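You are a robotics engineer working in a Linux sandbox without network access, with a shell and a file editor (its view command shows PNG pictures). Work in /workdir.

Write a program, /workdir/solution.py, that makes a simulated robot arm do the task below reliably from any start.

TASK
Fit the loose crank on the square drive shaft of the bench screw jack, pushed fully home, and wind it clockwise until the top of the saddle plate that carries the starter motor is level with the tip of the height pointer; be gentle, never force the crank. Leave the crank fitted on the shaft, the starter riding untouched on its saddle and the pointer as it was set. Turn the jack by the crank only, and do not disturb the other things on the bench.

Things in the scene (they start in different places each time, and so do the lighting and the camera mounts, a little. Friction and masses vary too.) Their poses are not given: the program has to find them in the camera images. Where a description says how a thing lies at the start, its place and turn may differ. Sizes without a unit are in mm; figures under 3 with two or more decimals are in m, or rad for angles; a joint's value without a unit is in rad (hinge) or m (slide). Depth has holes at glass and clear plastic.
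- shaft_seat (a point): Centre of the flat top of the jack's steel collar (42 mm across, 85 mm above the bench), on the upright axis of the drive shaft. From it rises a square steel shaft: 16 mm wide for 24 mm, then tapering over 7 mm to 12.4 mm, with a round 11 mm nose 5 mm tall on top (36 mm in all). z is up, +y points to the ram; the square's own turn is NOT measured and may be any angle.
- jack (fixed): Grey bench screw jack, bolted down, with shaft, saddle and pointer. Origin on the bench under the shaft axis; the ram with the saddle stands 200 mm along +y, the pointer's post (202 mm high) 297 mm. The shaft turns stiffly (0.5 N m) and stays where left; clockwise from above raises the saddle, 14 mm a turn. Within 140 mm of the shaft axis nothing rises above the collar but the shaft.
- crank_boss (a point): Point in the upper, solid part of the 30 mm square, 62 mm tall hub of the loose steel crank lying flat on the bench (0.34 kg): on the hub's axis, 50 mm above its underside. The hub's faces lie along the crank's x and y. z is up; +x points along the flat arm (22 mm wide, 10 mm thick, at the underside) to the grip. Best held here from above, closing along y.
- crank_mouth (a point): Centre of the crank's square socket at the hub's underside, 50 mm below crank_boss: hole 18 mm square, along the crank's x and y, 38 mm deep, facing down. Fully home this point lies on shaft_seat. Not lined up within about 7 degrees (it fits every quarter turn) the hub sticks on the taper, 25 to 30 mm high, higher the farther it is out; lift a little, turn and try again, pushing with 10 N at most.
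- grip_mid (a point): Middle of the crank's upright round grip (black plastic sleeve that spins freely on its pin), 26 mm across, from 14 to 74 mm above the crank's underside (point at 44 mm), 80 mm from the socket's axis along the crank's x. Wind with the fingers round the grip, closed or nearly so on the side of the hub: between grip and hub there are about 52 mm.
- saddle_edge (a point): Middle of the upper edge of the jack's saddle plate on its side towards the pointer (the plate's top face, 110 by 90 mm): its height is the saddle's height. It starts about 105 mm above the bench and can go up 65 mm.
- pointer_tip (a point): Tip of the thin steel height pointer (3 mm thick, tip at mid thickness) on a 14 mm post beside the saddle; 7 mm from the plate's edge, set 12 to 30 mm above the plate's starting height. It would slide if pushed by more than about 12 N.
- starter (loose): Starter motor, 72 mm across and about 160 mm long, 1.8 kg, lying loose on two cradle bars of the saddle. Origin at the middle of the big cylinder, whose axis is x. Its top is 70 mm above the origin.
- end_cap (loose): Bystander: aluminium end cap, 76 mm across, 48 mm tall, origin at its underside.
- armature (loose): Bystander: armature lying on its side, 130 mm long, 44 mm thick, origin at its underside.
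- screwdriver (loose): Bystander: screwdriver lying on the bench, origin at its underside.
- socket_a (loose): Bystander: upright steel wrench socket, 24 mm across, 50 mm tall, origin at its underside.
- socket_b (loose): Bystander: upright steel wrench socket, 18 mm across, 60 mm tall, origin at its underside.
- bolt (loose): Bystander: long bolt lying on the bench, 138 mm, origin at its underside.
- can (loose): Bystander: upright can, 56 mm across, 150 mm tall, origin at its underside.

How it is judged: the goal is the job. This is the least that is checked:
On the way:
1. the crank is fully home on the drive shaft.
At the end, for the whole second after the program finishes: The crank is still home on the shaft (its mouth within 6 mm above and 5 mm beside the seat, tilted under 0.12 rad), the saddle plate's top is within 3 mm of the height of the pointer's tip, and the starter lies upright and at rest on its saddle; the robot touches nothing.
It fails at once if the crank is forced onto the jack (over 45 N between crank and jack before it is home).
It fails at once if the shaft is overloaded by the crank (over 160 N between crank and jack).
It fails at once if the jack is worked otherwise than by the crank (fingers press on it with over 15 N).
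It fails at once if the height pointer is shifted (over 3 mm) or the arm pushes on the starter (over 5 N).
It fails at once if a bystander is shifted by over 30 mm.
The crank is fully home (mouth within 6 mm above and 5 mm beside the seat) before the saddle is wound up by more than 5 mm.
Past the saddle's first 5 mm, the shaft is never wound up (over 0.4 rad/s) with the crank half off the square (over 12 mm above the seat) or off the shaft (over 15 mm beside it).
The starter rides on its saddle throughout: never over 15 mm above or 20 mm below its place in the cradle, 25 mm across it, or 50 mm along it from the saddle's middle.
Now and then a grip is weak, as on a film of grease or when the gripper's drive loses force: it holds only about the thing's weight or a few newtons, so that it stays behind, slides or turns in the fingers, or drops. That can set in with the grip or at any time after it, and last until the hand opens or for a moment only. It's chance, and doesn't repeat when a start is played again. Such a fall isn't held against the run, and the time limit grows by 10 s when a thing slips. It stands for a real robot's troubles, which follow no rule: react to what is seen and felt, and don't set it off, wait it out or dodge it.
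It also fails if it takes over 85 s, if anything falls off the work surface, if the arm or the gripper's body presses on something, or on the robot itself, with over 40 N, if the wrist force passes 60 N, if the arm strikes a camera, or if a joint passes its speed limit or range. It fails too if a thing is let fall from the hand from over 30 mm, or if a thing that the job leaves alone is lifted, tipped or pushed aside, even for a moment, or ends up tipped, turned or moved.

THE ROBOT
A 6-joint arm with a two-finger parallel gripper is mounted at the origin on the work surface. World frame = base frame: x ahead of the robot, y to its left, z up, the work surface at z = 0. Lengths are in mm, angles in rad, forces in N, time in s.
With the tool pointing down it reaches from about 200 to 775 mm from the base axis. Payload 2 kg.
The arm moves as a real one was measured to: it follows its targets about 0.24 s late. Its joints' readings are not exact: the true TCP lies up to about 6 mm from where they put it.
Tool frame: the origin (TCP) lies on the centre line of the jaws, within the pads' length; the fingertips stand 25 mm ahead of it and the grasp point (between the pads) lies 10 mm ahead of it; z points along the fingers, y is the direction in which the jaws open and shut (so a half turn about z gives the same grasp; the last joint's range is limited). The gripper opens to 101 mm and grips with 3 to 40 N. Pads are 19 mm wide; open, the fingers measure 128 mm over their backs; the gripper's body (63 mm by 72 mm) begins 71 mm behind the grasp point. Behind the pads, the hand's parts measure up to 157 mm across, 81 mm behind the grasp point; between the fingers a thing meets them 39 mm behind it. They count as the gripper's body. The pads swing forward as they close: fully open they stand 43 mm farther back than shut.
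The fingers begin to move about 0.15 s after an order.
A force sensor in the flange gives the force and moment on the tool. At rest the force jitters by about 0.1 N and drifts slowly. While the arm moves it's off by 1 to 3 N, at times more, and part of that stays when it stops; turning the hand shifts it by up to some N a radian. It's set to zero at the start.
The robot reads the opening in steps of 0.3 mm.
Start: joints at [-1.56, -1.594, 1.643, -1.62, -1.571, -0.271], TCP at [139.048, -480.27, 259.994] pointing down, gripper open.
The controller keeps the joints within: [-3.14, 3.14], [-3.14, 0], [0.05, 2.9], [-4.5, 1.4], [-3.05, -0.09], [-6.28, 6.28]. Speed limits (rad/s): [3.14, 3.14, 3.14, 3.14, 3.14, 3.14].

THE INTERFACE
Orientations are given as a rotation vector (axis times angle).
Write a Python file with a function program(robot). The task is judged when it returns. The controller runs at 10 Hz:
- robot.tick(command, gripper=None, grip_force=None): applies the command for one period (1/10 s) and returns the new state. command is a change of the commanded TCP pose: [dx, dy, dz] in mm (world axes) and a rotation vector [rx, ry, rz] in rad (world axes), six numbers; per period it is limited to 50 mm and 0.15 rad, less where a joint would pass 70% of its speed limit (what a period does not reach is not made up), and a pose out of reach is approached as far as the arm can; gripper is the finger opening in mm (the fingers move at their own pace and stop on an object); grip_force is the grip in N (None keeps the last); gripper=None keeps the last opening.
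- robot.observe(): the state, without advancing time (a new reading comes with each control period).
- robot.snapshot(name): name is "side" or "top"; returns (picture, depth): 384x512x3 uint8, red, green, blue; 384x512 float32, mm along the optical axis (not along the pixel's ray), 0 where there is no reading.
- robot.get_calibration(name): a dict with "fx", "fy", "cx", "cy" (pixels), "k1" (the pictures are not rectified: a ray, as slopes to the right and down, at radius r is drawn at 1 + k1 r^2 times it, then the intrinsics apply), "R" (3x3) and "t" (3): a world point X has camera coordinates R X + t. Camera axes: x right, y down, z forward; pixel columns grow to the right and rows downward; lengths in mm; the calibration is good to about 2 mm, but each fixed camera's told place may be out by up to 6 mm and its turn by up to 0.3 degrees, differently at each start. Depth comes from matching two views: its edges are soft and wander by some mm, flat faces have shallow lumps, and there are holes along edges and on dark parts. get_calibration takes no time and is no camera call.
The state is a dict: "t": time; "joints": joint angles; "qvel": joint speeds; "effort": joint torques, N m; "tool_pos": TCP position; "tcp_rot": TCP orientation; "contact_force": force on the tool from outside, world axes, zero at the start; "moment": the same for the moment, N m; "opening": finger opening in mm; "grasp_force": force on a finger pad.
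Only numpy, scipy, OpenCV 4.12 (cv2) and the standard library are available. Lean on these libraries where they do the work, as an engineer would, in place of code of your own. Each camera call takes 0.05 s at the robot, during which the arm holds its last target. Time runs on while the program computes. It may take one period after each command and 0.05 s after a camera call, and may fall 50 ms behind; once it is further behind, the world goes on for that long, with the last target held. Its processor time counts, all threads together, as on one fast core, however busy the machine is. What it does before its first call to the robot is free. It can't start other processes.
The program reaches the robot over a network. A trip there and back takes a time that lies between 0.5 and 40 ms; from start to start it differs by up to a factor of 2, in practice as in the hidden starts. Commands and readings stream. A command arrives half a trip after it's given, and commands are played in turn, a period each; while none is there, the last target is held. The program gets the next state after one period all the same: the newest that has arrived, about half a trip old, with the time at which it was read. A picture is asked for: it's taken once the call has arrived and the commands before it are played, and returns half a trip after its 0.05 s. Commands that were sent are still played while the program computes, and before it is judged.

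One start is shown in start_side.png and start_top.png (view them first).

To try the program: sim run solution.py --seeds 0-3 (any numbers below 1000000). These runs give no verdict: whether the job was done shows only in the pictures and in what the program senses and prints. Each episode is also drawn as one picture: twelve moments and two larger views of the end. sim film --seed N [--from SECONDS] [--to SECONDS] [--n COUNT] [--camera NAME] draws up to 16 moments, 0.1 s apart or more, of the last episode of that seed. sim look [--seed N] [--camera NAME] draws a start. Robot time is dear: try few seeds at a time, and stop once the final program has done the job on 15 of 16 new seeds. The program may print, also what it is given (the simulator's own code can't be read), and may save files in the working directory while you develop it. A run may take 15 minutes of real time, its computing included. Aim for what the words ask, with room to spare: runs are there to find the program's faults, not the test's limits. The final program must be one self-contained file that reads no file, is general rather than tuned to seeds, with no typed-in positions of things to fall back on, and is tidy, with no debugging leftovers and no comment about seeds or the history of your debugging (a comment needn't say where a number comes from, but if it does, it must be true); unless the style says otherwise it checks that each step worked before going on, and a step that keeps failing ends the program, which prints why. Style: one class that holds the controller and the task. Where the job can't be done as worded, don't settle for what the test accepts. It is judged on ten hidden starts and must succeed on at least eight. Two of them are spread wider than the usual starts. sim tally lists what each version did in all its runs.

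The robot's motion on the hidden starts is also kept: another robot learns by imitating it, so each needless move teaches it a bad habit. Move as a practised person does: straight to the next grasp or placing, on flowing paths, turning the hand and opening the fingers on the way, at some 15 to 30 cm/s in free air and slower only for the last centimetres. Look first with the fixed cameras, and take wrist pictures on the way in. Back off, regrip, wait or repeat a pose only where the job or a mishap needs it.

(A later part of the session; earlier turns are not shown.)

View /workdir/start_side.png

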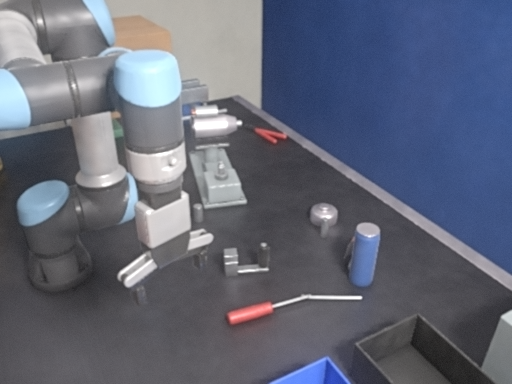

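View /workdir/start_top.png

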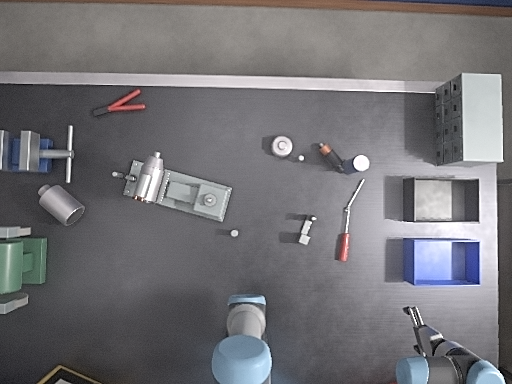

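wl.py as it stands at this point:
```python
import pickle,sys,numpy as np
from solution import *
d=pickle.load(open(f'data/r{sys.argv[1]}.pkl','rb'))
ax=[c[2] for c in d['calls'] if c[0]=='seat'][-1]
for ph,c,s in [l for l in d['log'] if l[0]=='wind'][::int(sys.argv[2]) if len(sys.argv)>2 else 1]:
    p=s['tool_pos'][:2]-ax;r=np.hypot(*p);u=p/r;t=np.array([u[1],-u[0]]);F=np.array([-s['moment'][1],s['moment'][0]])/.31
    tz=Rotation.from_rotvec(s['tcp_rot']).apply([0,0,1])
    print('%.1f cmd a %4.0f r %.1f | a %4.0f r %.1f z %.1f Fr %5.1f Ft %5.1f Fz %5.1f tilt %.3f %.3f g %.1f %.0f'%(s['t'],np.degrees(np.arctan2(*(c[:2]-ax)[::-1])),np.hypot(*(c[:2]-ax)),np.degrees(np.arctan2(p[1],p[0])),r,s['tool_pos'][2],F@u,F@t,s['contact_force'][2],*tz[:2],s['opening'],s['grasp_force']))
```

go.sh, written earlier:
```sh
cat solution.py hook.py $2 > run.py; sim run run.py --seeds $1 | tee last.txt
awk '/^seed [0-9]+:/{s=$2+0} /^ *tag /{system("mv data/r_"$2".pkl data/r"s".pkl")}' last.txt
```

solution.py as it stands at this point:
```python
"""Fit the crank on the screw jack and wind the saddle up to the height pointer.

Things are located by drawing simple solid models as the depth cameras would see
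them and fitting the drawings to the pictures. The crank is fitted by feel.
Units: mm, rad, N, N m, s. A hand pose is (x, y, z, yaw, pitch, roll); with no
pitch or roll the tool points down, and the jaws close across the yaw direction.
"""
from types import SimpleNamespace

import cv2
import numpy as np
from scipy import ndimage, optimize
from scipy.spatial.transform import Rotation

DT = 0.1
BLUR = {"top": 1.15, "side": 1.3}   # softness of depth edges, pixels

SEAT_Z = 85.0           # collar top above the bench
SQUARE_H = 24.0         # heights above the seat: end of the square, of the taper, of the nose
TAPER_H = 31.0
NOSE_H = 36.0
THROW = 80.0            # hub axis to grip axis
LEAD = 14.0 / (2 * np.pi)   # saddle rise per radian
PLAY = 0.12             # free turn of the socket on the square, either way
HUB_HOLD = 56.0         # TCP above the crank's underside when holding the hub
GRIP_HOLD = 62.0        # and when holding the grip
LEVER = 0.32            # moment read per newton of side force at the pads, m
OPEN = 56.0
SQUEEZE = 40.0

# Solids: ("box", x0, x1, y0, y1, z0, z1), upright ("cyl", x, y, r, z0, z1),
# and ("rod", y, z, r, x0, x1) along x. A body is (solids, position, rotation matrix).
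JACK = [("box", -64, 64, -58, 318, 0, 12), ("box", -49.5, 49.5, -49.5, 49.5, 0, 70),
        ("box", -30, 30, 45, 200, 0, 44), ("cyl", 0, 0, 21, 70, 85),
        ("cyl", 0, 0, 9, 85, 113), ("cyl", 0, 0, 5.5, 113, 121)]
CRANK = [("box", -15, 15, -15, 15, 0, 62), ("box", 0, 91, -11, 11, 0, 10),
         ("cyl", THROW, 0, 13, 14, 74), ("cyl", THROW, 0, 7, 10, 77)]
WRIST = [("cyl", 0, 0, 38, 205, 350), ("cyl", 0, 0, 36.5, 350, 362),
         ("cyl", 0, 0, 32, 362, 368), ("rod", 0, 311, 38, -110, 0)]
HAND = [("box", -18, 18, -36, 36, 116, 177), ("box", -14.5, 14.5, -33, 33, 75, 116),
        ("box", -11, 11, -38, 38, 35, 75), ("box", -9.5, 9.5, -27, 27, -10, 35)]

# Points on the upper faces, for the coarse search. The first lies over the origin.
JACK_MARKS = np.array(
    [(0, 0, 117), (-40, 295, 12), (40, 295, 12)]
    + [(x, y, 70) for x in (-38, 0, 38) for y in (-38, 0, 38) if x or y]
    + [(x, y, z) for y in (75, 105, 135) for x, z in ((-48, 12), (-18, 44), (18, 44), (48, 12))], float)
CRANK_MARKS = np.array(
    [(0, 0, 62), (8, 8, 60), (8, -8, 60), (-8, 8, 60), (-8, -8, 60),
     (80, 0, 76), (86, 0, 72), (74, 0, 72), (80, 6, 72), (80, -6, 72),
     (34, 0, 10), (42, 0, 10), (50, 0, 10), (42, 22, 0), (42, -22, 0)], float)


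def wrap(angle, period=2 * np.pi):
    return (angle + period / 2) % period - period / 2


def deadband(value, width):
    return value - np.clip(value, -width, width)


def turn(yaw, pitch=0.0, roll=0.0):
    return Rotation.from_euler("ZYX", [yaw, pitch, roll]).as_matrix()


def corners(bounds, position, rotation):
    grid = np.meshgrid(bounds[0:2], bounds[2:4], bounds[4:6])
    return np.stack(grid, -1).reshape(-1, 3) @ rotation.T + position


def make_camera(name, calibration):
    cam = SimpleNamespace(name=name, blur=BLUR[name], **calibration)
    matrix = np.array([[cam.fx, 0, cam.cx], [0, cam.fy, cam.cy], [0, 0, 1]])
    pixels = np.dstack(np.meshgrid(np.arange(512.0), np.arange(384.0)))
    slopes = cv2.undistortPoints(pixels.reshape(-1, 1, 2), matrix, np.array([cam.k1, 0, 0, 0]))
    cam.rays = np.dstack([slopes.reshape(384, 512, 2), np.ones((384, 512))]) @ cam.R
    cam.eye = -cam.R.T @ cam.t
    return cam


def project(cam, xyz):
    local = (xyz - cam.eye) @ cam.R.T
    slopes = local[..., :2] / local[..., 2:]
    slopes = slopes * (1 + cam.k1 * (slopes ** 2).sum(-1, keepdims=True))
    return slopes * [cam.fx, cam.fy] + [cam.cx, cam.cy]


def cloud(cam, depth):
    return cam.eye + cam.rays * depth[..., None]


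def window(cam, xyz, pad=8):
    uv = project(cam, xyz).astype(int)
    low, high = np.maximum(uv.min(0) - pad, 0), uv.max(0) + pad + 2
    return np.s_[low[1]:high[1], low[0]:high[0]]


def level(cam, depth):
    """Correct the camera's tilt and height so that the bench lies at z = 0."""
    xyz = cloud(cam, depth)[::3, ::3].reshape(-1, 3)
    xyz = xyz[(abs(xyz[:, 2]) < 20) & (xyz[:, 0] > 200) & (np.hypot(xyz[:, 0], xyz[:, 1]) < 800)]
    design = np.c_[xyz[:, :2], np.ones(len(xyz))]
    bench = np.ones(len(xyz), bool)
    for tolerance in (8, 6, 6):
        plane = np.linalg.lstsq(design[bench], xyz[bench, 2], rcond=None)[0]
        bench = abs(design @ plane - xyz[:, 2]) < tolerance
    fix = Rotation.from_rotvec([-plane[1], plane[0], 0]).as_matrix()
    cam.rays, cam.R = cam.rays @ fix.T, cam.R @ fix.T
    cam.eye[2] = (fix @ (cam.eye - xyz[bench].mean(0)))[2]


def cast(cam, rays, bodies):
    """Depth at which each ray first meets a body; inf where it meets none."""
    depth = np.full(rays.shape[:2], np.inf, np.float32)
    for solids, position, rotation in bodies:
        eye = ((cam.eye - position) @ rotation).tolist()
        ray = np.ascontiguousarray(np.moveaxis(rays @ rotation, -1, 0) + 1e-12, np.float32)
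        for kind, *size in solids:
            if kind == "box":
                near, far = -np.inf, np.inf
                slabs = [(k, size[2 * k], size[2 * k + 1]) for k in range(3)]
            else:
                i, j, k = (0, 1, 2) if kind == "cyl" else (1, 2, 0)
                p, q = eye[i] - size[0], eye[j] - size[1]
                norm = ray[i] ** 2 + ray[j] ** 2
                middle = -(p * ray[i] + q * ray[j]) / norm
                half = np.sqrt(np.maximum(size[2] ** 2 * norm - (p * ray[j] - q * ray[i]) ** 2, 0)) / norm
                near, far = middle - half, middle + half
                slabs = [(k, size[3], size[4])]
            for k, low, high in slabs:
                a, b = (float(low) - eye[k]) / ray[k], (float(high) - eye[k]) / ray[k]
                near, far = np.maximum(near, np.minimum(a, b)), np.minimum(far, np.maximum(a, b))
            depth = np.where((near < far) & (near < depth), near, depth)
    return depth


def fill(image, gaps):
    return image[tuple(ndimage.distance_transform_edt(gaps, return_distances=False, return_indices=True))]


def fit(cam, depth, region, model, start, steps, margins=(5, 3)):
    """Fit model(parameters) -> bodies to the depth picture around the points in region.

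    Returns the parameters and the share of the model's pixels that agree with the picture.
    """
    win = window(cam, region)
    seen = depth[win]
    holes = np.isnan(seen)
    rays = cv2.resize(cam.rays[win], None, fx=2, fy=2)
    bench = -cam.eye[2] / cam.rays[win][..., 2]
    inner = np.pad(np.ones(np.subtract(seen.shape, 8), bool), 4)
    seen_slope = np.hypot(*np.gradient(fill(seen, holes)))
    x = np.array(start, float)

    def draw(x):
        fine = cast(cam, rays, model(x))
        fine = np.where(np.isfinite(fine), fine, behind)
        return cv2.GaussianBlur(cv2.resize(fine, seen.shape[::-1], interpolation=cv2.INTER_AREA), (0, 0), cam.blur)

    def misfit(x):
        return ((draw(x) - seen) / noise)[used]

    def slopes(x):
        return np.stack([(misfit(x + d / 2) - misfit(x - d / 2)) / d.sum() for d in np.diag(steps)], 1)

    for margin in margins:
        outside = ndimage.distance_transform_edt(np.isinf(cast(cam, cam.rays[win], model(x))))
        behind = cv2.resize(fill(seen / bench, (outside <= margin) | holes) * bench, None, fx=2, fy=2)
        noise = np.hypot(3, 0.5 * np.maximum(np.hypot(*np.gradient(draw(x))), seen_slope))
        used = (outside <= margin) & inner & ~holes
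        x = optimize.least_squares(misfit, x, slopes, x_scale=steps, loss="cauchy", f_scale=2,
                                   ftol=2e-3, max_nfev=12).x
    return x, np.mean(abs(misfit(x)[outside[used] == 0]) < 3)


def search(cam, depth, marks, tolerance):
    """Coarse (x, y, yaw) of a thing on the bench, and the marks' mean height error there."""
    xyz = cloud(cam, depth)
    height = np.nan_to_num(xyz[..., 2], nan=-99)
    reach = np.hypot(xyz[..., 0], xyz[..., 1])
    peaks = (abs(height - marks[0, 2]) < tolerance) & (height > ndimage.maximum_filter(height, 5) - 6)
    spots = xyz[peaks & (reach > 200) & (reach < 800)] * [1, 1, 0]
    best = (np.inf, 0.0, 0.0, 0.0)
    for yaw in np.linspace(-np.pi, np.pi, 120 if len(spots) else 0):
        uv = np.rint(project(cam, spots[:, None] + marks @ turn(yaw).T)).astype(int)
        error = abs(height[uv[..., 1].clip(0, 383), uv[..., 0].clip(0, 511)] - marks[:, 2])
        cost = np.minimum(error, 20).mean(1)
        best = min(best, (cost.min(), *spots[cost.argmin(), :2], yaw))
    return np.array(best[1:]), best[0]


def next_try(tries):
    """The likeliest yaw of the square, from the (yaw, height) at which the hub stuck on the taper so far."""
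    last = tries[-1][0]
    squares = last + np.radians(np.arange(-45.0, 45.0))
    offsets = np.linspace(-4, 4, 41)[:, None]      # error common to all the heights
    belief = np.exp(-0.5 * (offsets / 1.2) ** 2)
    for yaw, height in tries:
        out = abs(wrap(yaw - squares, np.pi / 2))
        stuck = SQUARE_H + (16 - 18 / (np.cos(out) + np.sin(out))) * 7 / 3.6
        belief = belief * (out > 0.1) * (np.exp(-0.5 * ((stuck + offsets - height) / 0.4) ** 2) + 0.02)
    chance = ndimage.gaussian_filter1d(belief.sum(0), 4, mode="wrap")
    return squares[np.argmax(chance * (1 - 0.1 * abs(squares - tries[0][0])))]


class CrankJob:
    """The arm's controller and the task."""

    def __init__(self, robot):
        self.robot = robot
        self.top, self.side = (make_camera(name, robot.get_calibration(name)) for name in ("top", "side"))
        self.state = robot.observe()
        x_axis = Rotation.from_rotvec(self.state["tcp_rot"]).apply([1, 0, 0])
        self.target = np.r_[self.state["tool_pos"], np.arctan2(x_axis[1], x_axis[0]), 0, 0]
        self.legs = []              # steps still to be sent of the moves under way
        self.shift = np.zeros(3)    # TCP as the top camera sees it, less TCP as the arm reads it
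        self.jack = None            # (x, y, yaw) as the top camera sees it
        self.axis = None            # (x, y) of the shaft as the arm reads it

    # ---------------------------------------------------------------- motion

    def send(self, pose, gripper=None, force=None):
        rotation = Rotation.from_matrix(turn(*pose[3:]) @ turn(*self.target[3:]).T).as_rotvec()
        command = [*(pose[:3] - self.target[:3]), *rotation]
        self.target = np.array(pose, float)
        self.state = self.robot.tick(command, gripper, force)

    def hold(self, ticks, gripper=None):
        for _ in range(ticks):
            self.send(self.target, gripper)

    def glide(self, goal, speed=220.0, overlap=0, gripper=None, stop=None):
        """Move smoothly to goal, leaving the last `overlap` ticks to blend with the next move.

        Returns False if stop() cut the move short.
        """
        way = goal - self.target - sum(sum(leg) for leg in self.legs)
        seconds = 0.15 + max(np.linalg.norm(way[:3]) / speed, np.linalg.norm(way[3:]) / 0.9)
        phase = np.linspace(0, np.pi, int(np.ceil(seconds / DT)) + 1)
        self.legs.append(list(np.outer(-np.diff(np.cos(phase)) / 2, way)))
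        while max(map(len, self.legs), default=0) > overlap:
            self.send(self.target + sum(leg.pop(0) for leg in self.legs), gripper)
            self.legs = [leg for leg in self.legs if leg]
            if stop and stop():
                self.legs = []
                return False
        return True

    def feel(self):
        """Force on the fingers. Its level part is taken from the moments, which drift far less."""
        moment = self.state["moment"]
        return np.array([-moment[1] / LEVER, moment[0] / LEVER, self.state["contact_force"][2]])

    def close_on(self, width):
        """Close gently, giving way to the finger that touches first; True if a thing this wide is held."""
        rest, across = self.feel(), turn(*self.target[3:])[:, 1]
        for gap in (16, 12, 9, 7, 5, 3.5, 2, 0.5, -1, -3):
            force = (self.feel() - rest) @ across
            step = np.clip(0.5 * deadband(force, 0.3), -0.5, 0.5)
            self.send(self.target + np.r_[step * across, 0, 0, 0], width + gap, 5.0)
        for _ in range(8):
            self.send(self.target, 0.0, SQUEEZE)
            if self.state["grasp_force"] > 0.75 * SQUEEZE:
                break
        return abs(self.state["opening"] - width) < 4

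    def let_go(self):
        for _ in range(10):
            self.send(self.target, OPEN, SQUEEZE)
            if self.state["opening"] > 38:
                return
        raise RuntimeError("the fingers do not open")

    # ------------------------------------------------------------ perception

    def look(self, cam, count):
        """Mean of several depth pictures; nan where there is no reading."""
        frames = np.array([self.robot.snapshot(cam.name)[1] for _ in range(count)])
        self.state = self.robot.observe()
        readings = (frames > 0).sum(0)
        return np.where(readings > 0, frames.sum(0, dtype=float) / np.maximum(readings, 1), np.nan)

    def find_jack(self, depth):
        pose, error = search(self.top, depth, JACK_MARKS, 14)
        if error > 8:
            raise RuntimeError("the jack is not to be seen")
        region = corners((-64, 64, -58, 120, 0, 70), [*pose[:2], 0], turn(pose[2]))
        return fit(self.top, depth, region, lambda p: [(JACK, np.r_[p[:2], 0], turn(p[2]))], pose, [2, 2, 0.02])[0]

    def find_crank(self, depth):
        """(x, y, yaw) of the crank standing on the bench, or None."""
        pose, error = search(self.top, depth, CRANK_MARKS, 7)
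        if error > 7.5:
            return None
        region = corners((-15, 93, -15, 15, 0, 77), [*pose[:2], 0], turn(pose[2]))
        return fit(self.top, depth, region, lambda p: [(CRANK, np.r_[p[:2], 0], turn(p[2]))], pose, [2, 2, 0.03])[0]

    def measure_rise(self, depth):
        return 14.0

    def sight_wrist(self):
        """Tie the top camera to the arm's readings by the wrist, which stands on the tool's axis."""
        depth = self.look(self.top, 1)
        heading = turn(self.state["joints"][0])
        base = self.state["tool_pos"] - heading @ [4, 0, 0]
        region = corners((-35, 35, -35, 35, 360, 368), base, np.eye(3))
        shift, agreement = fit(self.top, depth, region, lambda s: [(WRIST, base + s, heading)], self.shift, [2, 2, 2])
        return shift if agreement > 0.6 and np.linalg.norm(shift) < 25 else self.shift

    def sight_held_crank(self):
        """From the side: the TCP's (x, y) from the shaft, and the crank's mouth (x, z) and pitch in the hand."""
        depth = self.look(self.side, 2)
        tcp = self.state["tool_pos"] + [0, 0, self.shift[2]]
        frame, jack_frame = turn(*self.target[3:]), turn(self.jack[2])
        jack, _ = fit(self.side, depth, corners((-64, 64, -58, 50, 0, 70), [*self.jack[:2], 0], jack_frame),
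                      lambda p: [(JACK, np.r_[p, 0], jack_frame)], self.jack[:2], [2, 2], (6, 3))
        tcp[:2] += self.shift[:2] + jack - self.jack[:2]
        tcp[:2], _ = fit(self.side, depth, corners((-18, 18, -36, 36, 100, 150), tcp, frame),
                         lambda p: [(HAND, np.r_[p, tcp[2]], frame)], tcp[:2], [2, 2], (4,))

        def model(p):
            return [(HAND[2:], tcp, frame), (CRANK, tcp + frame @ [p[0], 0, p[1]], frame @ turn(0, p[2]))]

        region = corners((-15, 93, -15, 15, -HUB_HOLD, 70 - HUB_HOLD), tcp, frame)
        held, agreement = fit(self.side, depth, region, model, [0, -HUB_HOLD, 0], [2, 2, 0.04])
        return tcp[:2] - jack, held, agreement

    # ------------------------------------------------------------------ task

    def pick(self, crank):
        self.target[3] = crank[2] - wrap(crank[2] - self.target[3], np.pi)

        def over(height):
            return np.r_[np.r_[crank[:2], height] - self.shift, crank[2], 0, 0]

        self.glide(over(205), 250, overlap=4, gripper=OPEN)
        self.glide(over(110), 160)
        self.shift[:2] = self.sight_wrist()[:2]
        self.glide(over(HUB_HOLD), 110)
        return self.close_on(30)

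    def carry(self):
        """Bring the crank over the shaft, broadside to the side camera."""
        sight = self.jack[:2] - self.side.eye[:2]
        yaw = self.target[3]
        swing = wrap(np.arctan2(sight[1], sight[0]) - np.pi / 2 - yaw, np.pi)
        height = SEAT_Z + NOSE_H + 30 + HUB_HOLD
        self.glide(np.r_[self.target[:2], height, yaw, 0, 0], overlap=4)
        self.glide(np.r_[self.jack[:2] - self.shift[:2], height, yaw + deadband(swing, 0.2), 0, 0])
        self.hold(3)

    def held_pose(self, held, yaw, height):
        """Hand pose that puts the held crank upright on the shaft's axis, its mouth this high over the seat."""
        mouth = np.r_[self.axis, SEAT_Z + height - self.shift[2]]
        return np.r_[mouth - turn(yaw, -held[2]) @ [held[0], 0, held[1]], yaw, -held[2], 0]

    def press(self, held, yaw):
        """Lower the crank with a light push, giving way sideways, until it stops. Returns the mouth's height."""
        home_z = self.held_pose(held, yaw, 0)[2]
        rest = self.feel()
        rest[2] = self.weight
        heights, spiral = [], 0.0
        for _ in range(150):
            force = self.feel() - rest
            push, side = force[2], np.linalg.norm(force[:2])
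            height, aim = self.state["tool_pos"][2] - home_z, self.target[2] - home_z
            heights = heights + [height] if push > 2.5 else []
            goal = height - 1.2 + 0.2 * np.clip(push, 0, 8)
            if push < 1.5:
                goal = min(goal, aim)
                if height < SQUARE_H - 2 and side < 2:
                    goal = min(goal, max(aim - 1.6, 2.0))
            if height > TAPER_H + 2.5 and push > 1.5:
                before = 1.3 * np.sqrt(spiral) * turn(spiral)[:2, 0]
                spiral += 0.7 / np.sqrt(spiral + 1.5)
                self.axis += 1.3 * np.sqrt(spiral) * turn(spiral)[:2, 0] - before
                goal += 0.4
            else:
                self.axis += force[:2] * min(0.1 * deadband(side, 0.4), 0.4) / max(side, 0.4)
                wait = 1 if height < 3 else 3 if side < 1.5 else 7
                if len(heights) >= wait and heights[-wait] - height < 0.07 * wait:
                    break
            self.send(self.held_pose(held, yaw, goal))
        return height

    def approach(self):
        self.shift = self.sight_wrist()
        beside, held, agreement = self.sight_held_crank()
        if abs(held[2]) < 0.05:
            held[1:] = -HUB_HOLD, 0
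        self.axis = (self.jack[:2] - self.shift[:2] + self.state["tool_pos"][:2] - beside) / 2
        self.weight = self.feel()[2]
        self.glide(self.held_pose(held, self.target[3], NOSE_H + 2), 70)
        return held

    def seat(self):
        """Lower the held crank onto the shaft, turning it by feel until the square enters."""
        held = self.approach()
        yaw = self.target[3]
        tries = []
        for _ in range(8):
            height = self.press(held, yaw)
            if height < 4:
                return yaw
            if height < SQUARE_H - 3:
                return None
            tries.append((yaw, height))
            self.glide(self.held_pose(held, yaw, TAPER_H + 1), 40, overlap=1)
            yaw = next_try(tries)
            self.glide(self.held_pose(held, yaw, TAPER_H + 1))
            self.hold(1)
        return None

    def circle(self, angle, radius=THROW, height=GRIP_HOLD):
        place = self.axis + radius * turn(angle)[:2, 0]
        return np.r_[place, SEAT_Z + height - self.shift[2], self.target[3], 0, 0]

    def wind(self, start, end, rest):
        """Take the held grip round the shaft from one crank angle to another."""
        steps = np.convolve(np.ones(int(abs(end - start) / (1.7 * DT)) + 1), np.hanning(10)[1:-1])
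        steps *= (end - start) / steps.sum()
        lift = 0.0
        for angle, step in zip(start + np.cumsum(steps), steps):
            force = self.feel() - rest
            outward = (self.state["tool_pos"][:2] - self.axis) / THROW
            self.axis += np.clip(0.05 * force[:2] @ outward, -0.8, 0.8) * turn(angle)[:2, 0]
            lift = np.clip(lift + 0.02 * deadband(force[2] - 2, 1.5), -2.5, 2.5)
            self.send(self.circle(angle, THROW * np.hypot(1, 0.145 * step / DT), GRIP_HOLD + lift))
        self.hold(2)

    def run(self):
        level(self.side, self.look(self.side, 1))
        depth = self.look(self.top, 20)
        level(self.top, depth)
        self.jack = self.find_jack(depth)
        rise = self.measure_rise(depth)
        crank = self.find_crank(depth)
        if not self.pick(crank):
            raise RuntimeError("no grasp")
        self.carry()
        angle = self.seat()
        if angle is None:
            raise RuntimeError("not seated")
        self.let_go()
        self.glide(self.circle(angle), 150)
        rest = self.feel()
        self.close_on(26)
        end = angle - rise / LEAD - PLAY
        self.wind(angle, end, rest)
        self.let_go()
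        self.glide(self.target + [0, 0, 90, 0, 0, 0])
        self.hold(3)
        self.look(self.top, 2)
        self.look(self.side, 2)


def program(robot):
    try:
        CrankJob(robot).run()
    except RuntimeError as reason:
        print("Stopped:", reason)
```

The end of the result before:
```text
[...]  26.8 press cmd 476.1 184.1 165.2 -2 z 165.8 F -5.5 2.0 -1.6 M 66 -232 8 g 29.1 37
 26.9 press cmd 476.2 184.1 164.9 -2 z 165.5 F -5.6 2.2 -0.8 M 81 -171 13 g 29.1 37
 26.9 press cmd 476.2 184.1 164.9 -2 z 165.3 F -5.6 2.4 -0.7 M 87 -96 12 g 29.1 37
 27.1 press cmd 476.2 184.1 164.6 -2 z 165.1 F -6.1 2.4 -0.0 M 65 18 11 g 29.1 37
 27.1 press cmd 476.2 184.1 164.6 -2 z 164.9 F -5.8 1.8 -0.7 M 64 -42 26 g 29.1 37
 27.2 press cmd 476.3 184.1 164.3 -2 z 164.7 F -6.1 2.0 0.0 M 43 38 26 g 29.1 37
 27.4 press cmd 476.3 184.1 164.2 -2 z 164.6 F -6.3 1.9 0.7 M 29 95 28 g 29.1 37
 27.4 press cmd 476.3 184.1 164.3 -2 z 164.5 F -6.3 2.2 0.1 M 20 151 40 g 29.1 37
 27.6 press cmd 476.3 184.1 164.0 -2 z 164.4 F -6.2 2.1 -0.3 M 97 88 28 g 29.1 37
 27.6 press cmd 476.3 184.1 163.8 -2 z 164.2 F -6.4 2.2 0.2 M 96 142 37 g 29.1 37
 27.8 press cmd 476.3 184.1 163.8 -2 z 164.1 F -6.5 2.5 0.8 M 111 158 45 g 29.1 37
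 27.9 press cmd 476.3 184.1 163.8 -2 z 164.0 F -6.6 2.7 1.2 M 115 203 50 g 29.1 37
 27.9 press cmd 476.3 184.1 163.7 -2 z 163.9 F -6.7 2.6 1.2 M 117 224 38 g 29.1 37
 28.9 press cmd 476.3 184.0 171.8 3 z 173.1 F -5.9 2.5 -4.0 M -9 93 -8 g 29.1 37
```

```bash
cd /workdir; cat > ed.py <<'E'
import re
class Ed:
    def __init__(s): s.t=open('solution.py').read()
    def rep(s,a,b): assert s.t.count(a)==1,(s.t.count(a),a); s.t=s.t.replace(a,b)
    def span(s,a,b,new): i=s.t.index(a);j=s.t.index(b,i); s.t=s.t[:i]+new+s.t[j:]
    def save(s): open('solution.py','w').write(s.t)
E
cat > edit2.py <<'E'
from ed import *
e=Ed()
e.rep("THROW = 80.0 ","SINK = 2.3              # how far the hub beds into the taper under a light push\nTHROW = 80.0 ")
e.rep("stuck = SQUARE_H + (16","stuck = SQUARE_H - SINK + (16")
e.rep("GRIP_HOLD = 62.0","GRIP_HOLD = 57.0")
e.span("        def model(p):\n            return [(HAND[2:]","    # ------------------------------------------------------------------ task",'''        def model(p):
            tipped = frame @ turn(0, p[1])
            return [(HAND[2:], tcp, frame), (CRANK, tcp + frame @ [p[0], 0, -10] - tipped @ [0, 0, HUB_HOLD - 10], tipped)]

        region = corners((-15, 93, -15, 15, -HUB_HOLD, 77 - HUB_HOLD), tcp, frame)
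        (slide, pitch), agreement = fit(self.side, depth, region, model, [0, 0], [2, 0.03])
        return tcp[:2] - jack, slide, pitch, agreement

''')
e.span("    def held_pose(","    def circle(",'''    def held_pose(self, yaw, height):
        """Hand pose that puts the held crank's mouth on the shaft's axis, this high over the seat."""
        place = self.axis - self.slide * turn(yaw)[:2, 0]
        return np.r_[place, SEAT_Z + HUB_HOLD + height - self.shift[2], yaw, 0, 0]

    def press(self):
        """Lower the crank with a light push, giving way sideways, until it stops. Returns the mouth's height."""
        yaw, home_z = self.target[3], self.held_pose(0, 0)[2]
        rest, rest_twist = np.r_[self.feel()[:2], self.weight], self.state["moment"][2]
        heights, spiral = [], 0.0
        for _ in range(150):
            force = self.feel() - rest
            push, side = force[2], np.linalg.norm(force[:2])
            height, aim = self.state["tool_pos"][2] - home_z, self.target[2] - home_z
            heights = heights + [height] if push > 3 else []
            # Aiming only a little below the hand bounds the push; least where flat faces may meet.
            lead = np.interp(height, [3, 8, 20, 23, 29.5, 31], [1.0, 4.0, 4.0, 2.2, 2.2, 1.3])
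            goal = height - np.interp(push, [0.5, 4.5, 8], [lead, 0.25, -0.4])
            if height > TAPER_H + 2.5 and push > 2:
                before = 1.3 * np.sqrt(spiral) * turn(spiral)[:2, 0]
                spiral += 0.7 / np.sqrt(spiral + 1.5)
                self.axis += 1.3 * np.sqrt(spiral) * turn(spiral)[:2, 0] - before
                goal += 0.3
            else:
                self.axis += force[:2] * min(0.16 * deadband(side, 0.3), 0.5) / max(side, 0.3)
                wait = 1 if height < 1.5 else 3 if side < 1.5 else 7
                if len(heights) >= wait and heights[-wait] - height < 0.1 * wait:
                    break
            if height < SQUARE_H:
                yaw += np.clip(deadband(self.state["moment"][2] - rest_twist, 0.02), -0.02, 0.02)
            self.send(self.held_pose(yaw, min(goal, aim) if push < 1.5 else goal))
        return height

    def approach(self):
        self.shift = self.sight_wrist()
        weights = [self.feel()[2]]
        beside, self.slide, pitch, agreement = self.sight_held_crank()
        self.axis = (self.jack[:2] - self.shift[:2] + self.state["tool_pos"][:2] - beside) / 2
        self.glide(self.held_pose(self.target[3], NOSE_H + 2), 70, stop=lambda: weights.append(self.feel()[2]))
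        self.weight = np.mean(weights)

    def seat(self):
        """Lower the held crank onto the shaft, turning it by feel until the square enters."""
        self.approach()
        tries = []
        for _ in range(8):
            height = self.press()
            yaw = self.target[3]
            if height < 4:
                return yaw
            if height < SQUARE_H - 4:
                return None
            tries.append((yaw, height))
            self.glide(self.held_pose(yaw, TAPER_H + 0.5), 60, overlap=1)
            self.glide(self.held_pose(next_try(tries), TAPER_H + 0.5))
        return None

''')
e.span("        lift = 0.0\n","        self.hold(2)\n\n    def run",'''        radius, lift = THROW, 0.0
        for angle, step in zip(start + np.cumsum(steps), steps):
            force = self.feel() - rest
            outward = (self.state["tool_pos"][:2] - self.axis) / THROW
            strain = np.clip(force[:2] @ outward, -20, 20)
            self.axis += 0.02 * strain * outward
            radius += 0.035 * strain
            lift = np.clip(lift + 0.02 * deadband(force[2] - 2, 1.5), -2, 2)
            lagging = np.hypot(1, 0.145 * step / DT)
            self.send(self.circle(angle, radius * lagging + 0.07 * strain, GRIP_HOLD + lift))
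''')
e.rep("(1.7 * DT)","(1.6 * DT)")
e.save()
E
python3 edit2.py
cat > xt.py <<'E'
def after(job,rec):
    R=turn(job.jack[2]);yaw=job.target[3]+wrap(job.jack[2]+np.pi/2-job.target[3],np.pi)
    at=lambda y,z:np.r_[job.jack[:2]-job.shift[:2]+(R@[0,y,0])[:2],z+25-job.shift[2],yaw,0,0]
    def touch(n):
        job.hold(5);F=[];Z=[]
        for i in range(n):
            job.send(job.target-[0,0,.35,0,0,0]);F.append(job.state['contact_force'][2]);Z.append(job.state['tool_pos'][2])
            if i>3 and F[-1]-np.mean(F[-10:-2])>2.2: break
        f=F[-1]-np.mean(F[-10:-2]);job.send(job.target+[0,0,3,0,0,0]);return Z[-1]+f/14-25+job.shift[2],f
    job.glide(np.r_[job.target[:2],290,job.target[3:]],gripper=0.,overlap=1);job.glide(at(297,265),300);job.glide(at(297,209),120);a=touch(50)
    job.glide(at(297,220));job.glide(at(266,220));job.glide(at(266,143+a[0]-202),120);b=touch(95);job.glide(at(266,200))
    print('TOUCH post %.2f (%.1f) blade %.2f (%.1f) tip %.2f'%(*a,*b,202-(a[0]-b[0])-1.5))
E
bash go.sh 4-6 xt.py | tee t1.txt; python3 wl.py 4 2
```

```text
seed 4: ran (41.87 s, 0.36 s of it while the program computed)
  peaks (forces smoothed over 0.04 s; joint_speed as a share of its limit): {'wrist_N': 9.4, 'joint_speed': 0.6}
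  printed:
    1.6-1.6 find_jack [567.08  23.93  -0.26] 
    1.6-1.6 measure_rise 14.0 
    1.6-1.7 find_crank [ 410.37 -126.49    0.37] 
    4.1-4.2 sight_wrist [0.59 1.56 4.05] 
    4.9-6.0 close_on True [ 410.05 -128.73]
    1.7-6.0 pick True 
    6.0-8.0 carry None 
    8.0-8.1 sight_wrist [-2.44 -0.79 -1.62] 
    8.1-8.3 sight_held_crank (array([-3.4 , -2.72]), np.float64(-0.4039457779295085), np.float64(-0.006777429439192369), np.float64(0.17207334273624825)) 
    8.0-8.9 approach None (array([569.52,  24.72]), -17)
    8.9-16.2 press -0.44082496464662313 (array([569.27,  24.74]), -17)
    8.0-16.2 seat -0.29493322916092474 
    16.2-16.7 let_go None 
    17.4-19.2 close_on False [645.82   1.49]
    19.2-24.2 wind None (array([569.12,  24.8 ]), -17)
    24.2-24.7 let_go None 
    TOUCH post 196.19 (4.4) blade 123.28 (2.3) tip 127.58
    tag 5.01
seed 5: ran (39.73 s, 0.29 s of it while the program computed)
  peaks (forces smoothed over 0.04 s; joint_speed as a share of its limit): {'wrist_N': 26.05, 'joint_speed': 0.43}
  printed:
    1.6-1.7 find_jack [518.75 157.4   -0.13] 
    1.7-1.7 measure_rise 14.0 
    1.7-1.8 find_crank [ 585.75 -288.4     0.84] 
    4.4-4.5 sight_wrist [-0.42  0.28  5.87] 
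    5.2-6.3 close_on True [ 586.36 -288.85]
    1.8-6.3 pick True 
    6.3-9.4 carry None 
    9.4-9.5 sight_wrist [ 1.53 -1.2  -0.08] 
    9.5-9.7 sight_held_crank (array([ 1.03, -2.12]), np.float64(-2.634555682950853), np.float64(0.0275382323332441), np.float64(0.9165085388994307)) 
    9.4-10.3 approach None (array([517.6 , 158.78]), -14)
    10.3-12.6 press 30.816003918254125 (array([517.1 , 158.73]), -14)
    13.8-17.9 press 0.9004566106630989 (array([517.55, 157.28]), -58)
    9.4-17.9 seat -1.016932967686288 
    17.9-18.2 let_go None 
    18.9-20.1 close_on True [559.63  89.24]
    20.1-25.1 wind None (array([513.53, 157.62]), -58)
    25.1-25.4 let_go None 
    TOUCH post 197.65 (2.9) blade 131.21 (3.3) tip 134.06
    tag -1.95
seed 6: ran (40.36 s, 0.27 s of it while the program computed)
  peaks (forces smoothed over 0.04 s; joint_speed as a share of its limit): {'wrist_N': 15.98, 'joint_speed': 0.55}
  printed:
    1.7-1.8 find_jack [469.74  -3.69  -0.08] 
    1.8-1.8 measure_rise 14.0 
    1.8-1.8 find_crank [ 494.99 -185.65    0.1 ] 
    4.3-4.4 sight_wrist [-0.55  1.32  7.91] 
    5.1-6.2 close_on True [ 495.54 -186.98]
    1.8-6.2 pick True 
    6.2-8.0 carry None 
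    8.0-8.1 sight_wrist [-0.46  0.5   1.94] 
    8.1-8.3 sight_held_crank (array([0.02, 1.44]), np.float64(-1.4856429785287764), np.float64(0.023155437345074643), np.float64(0.8898550724637682)) 
    8.0-8.9 approach None (array([470.19,  -5.54]), -14)
    8.9-15.4 press 2.5408686706963692 (array([467.16,  -5.98]), -14)
    8.0-15.4 seat -0.2363760357156189 
    15.4-15.7 let_go None 
    16.4-17.6 close_on True [544.93 -24.71]
    17.6-22.6 wind None (array([465.98,  -6.89]), -14)
    22.6-22.9 let_go None 
    TOUCH post 200.32 (2.6) blade 121.72 (4.9) tip 121.91
    tag -18.94
seed 4 drawn, picture: /workdir/pics/film_18_4.png
seed 5 drawn, picture: /workdir/pics/film_18_5.png
seed 6 drawn, picture: /workdir/pics/film_18_6.png
3 run
19.3 cmd a  -17 r 80.0 | a  -17 r 80.0 z 143.6 Fr   0.1 Ft  -0.5 Fz   0.0 tilt -0.000 0.000 g -0.0 0
19.5 cmd a  -21 r 80.1 | a  -17 r 80.0 z 143.6 Fr   0.1 Ft  -0.6 Fz   0.3 tilt 0.000 0.000 g -0.0 0
19.7 cmd a  -32 r 80.9 | a  -20 r 80.0 z 143.5 Fr   0.1 Ft  -0.7 Fz   0.7 tilt 0.000 0.000 g -0.0 0
19.9 cmd a  -48 r 81.8 | a  -30 r 80.2 z 143.5 Fr   0.0 Ft  -0.7 Fz   0.6 tilt -0.000 0.000 g -0.0 0
20.1 cmd a  -66 r 81.9 | a  -44 r 80.4 z 143.4 Fr  -0.1 Ft  -0.6 Fz  -0.1 tilt -0.000 0.000 g -0.0 0
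20.3 cmd a  -84 r 81.9 | a  -62 r 80.4 z 143.5 Fr  -0.1 Ft  -0.4 Fz   1.1 tilt -0.000 -0.000 g -0.0 0
20.5 cmd a -102 r 81.9 | a  -79 r 80.3 z 143.5 Fr  -0.3 Ft  -0.4 Fz   1.2 tilt -0.000 -0.000 g -0.0 0
20.7 cmd a -120 r 81.9 | a  -97 r 80.2 z 143.6 Fr  -0.4 Ft  -0.2 Fz   0.7 tilt -0.000 -0.000 g -0.0 0
20.9 cmd a -138 r 82.0 | a -115 r 79.9 z 143.5 Fr  -0.4 Ft  -0.1 Fz   0.1 tilt -0.000 -0.000 g -0.0 0
21.1 cmd a -156 r 82.0 | a -133 r 79.8 z 143.4 Fr  -0.4 Ft   0.1 Fz  -0.3 tilt -0.000 -0.000 g -0.0 0
21.3 cmd a -174 r 82.0 | a -151 r 79.7 z 143.3 Fr  -0.4 Ft   0.3 Fz   0.3 tilt 0.000 -0.000 g -0.0 0
21.5 cmd a  169 r 82.1 | a -169 r 79.7 z 143.1 Fr  -0.2 Ft   0.4 Fz   0.9 tilt 0.000 -0.000 g -0.0 0
21.7 cmd a  151 r 82.1 | a  173 r 79.7 z 143.0 Fr  -0.2 Ft   0.5 Fz   0.6 tilt 0.000 -0.000 g -0.0 0
21.9 cmd a  133 r 82.1 | a  155 r 79.7 z 143.0 Fr   0.1 Ft   0.5 Fz  -0.0 tilt 0.000 0.000 g -0.0 0
22.1 cmd a  115 r 82.1 | a  138 r 79.7 z 143.1 Fr   0.2 Ft   0.5 Fz   1.0 tilt 0.000 0.000 g -0.0 0
22.3 cmd a   97 r 82.1 | a  120 r 79.8 z 143.1 Fr   0.4 Ft   0.5 Fz  -1.4 tilt 0.000 0.000 g -0.0 0
22.5 cmd a   79 r 82.1 | a  102 r 79.9 z 143.1 Fr   0.5 Ft   0.3 Fz   0.1 tilt 0.000 0.000 g -0.0 0
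22.7 cmd a   61 r 82.1 | a   84 r 80.0 z 143.0 Fr   0.6 Ft   0.2 Fz  -0.2 tilt -0.000 0.000 g -0.0 0
22.9 cmd a   43 r 82.1 | a   66 r 80.3 z 142.8 Fr   0.7 Ft   0.1 Fz   0.9 tilt -0.000 0.000 g -0.0 0
23.1 cmd a   26 r 82.0 | a   48 r 80.3 z 142.7 Fr   0.6 Ft  -0.1 Fz   0.2 tilt -0.000 0.000 g -0.0 0
23.3 cmd a    8 r 82.0 | a   30 r 80.3 z 142.5 Fr   0.6 Ft  -0.3 Fz   0.4 tilt -0.000 0.000 g -0.0 0
23.5 cmd a   -9 r 81.5 | a   12 r 80.3 z 142.4 Fr   0.5 Ft  -0.4 Fz  -0.2 tilt -0.000 0.000 g -0.0 0
23.7 cmd a  -20 r 80.4 | a   -4 r 80.1 z 142.3 Fr   0.3 Ft  -0.3 Fz   1.6 tilt -0.000 -0.000 g -0.0 0
23.9 cmd a  -24 r 79.9 | a  -16 r 80.0 z 142.2 Fr   0.2 Ft  -0.5 Fz   1.1 tilt -0.000 -0.000 g -0.0 0
24.1 cmd a  -24 r 79.9 | a  -22 r 79.9 z 142.2 Fr   0.1 Ft  -0.4 Fz   0.7 tilt -0.000 -0.000 g -0.0 0
```

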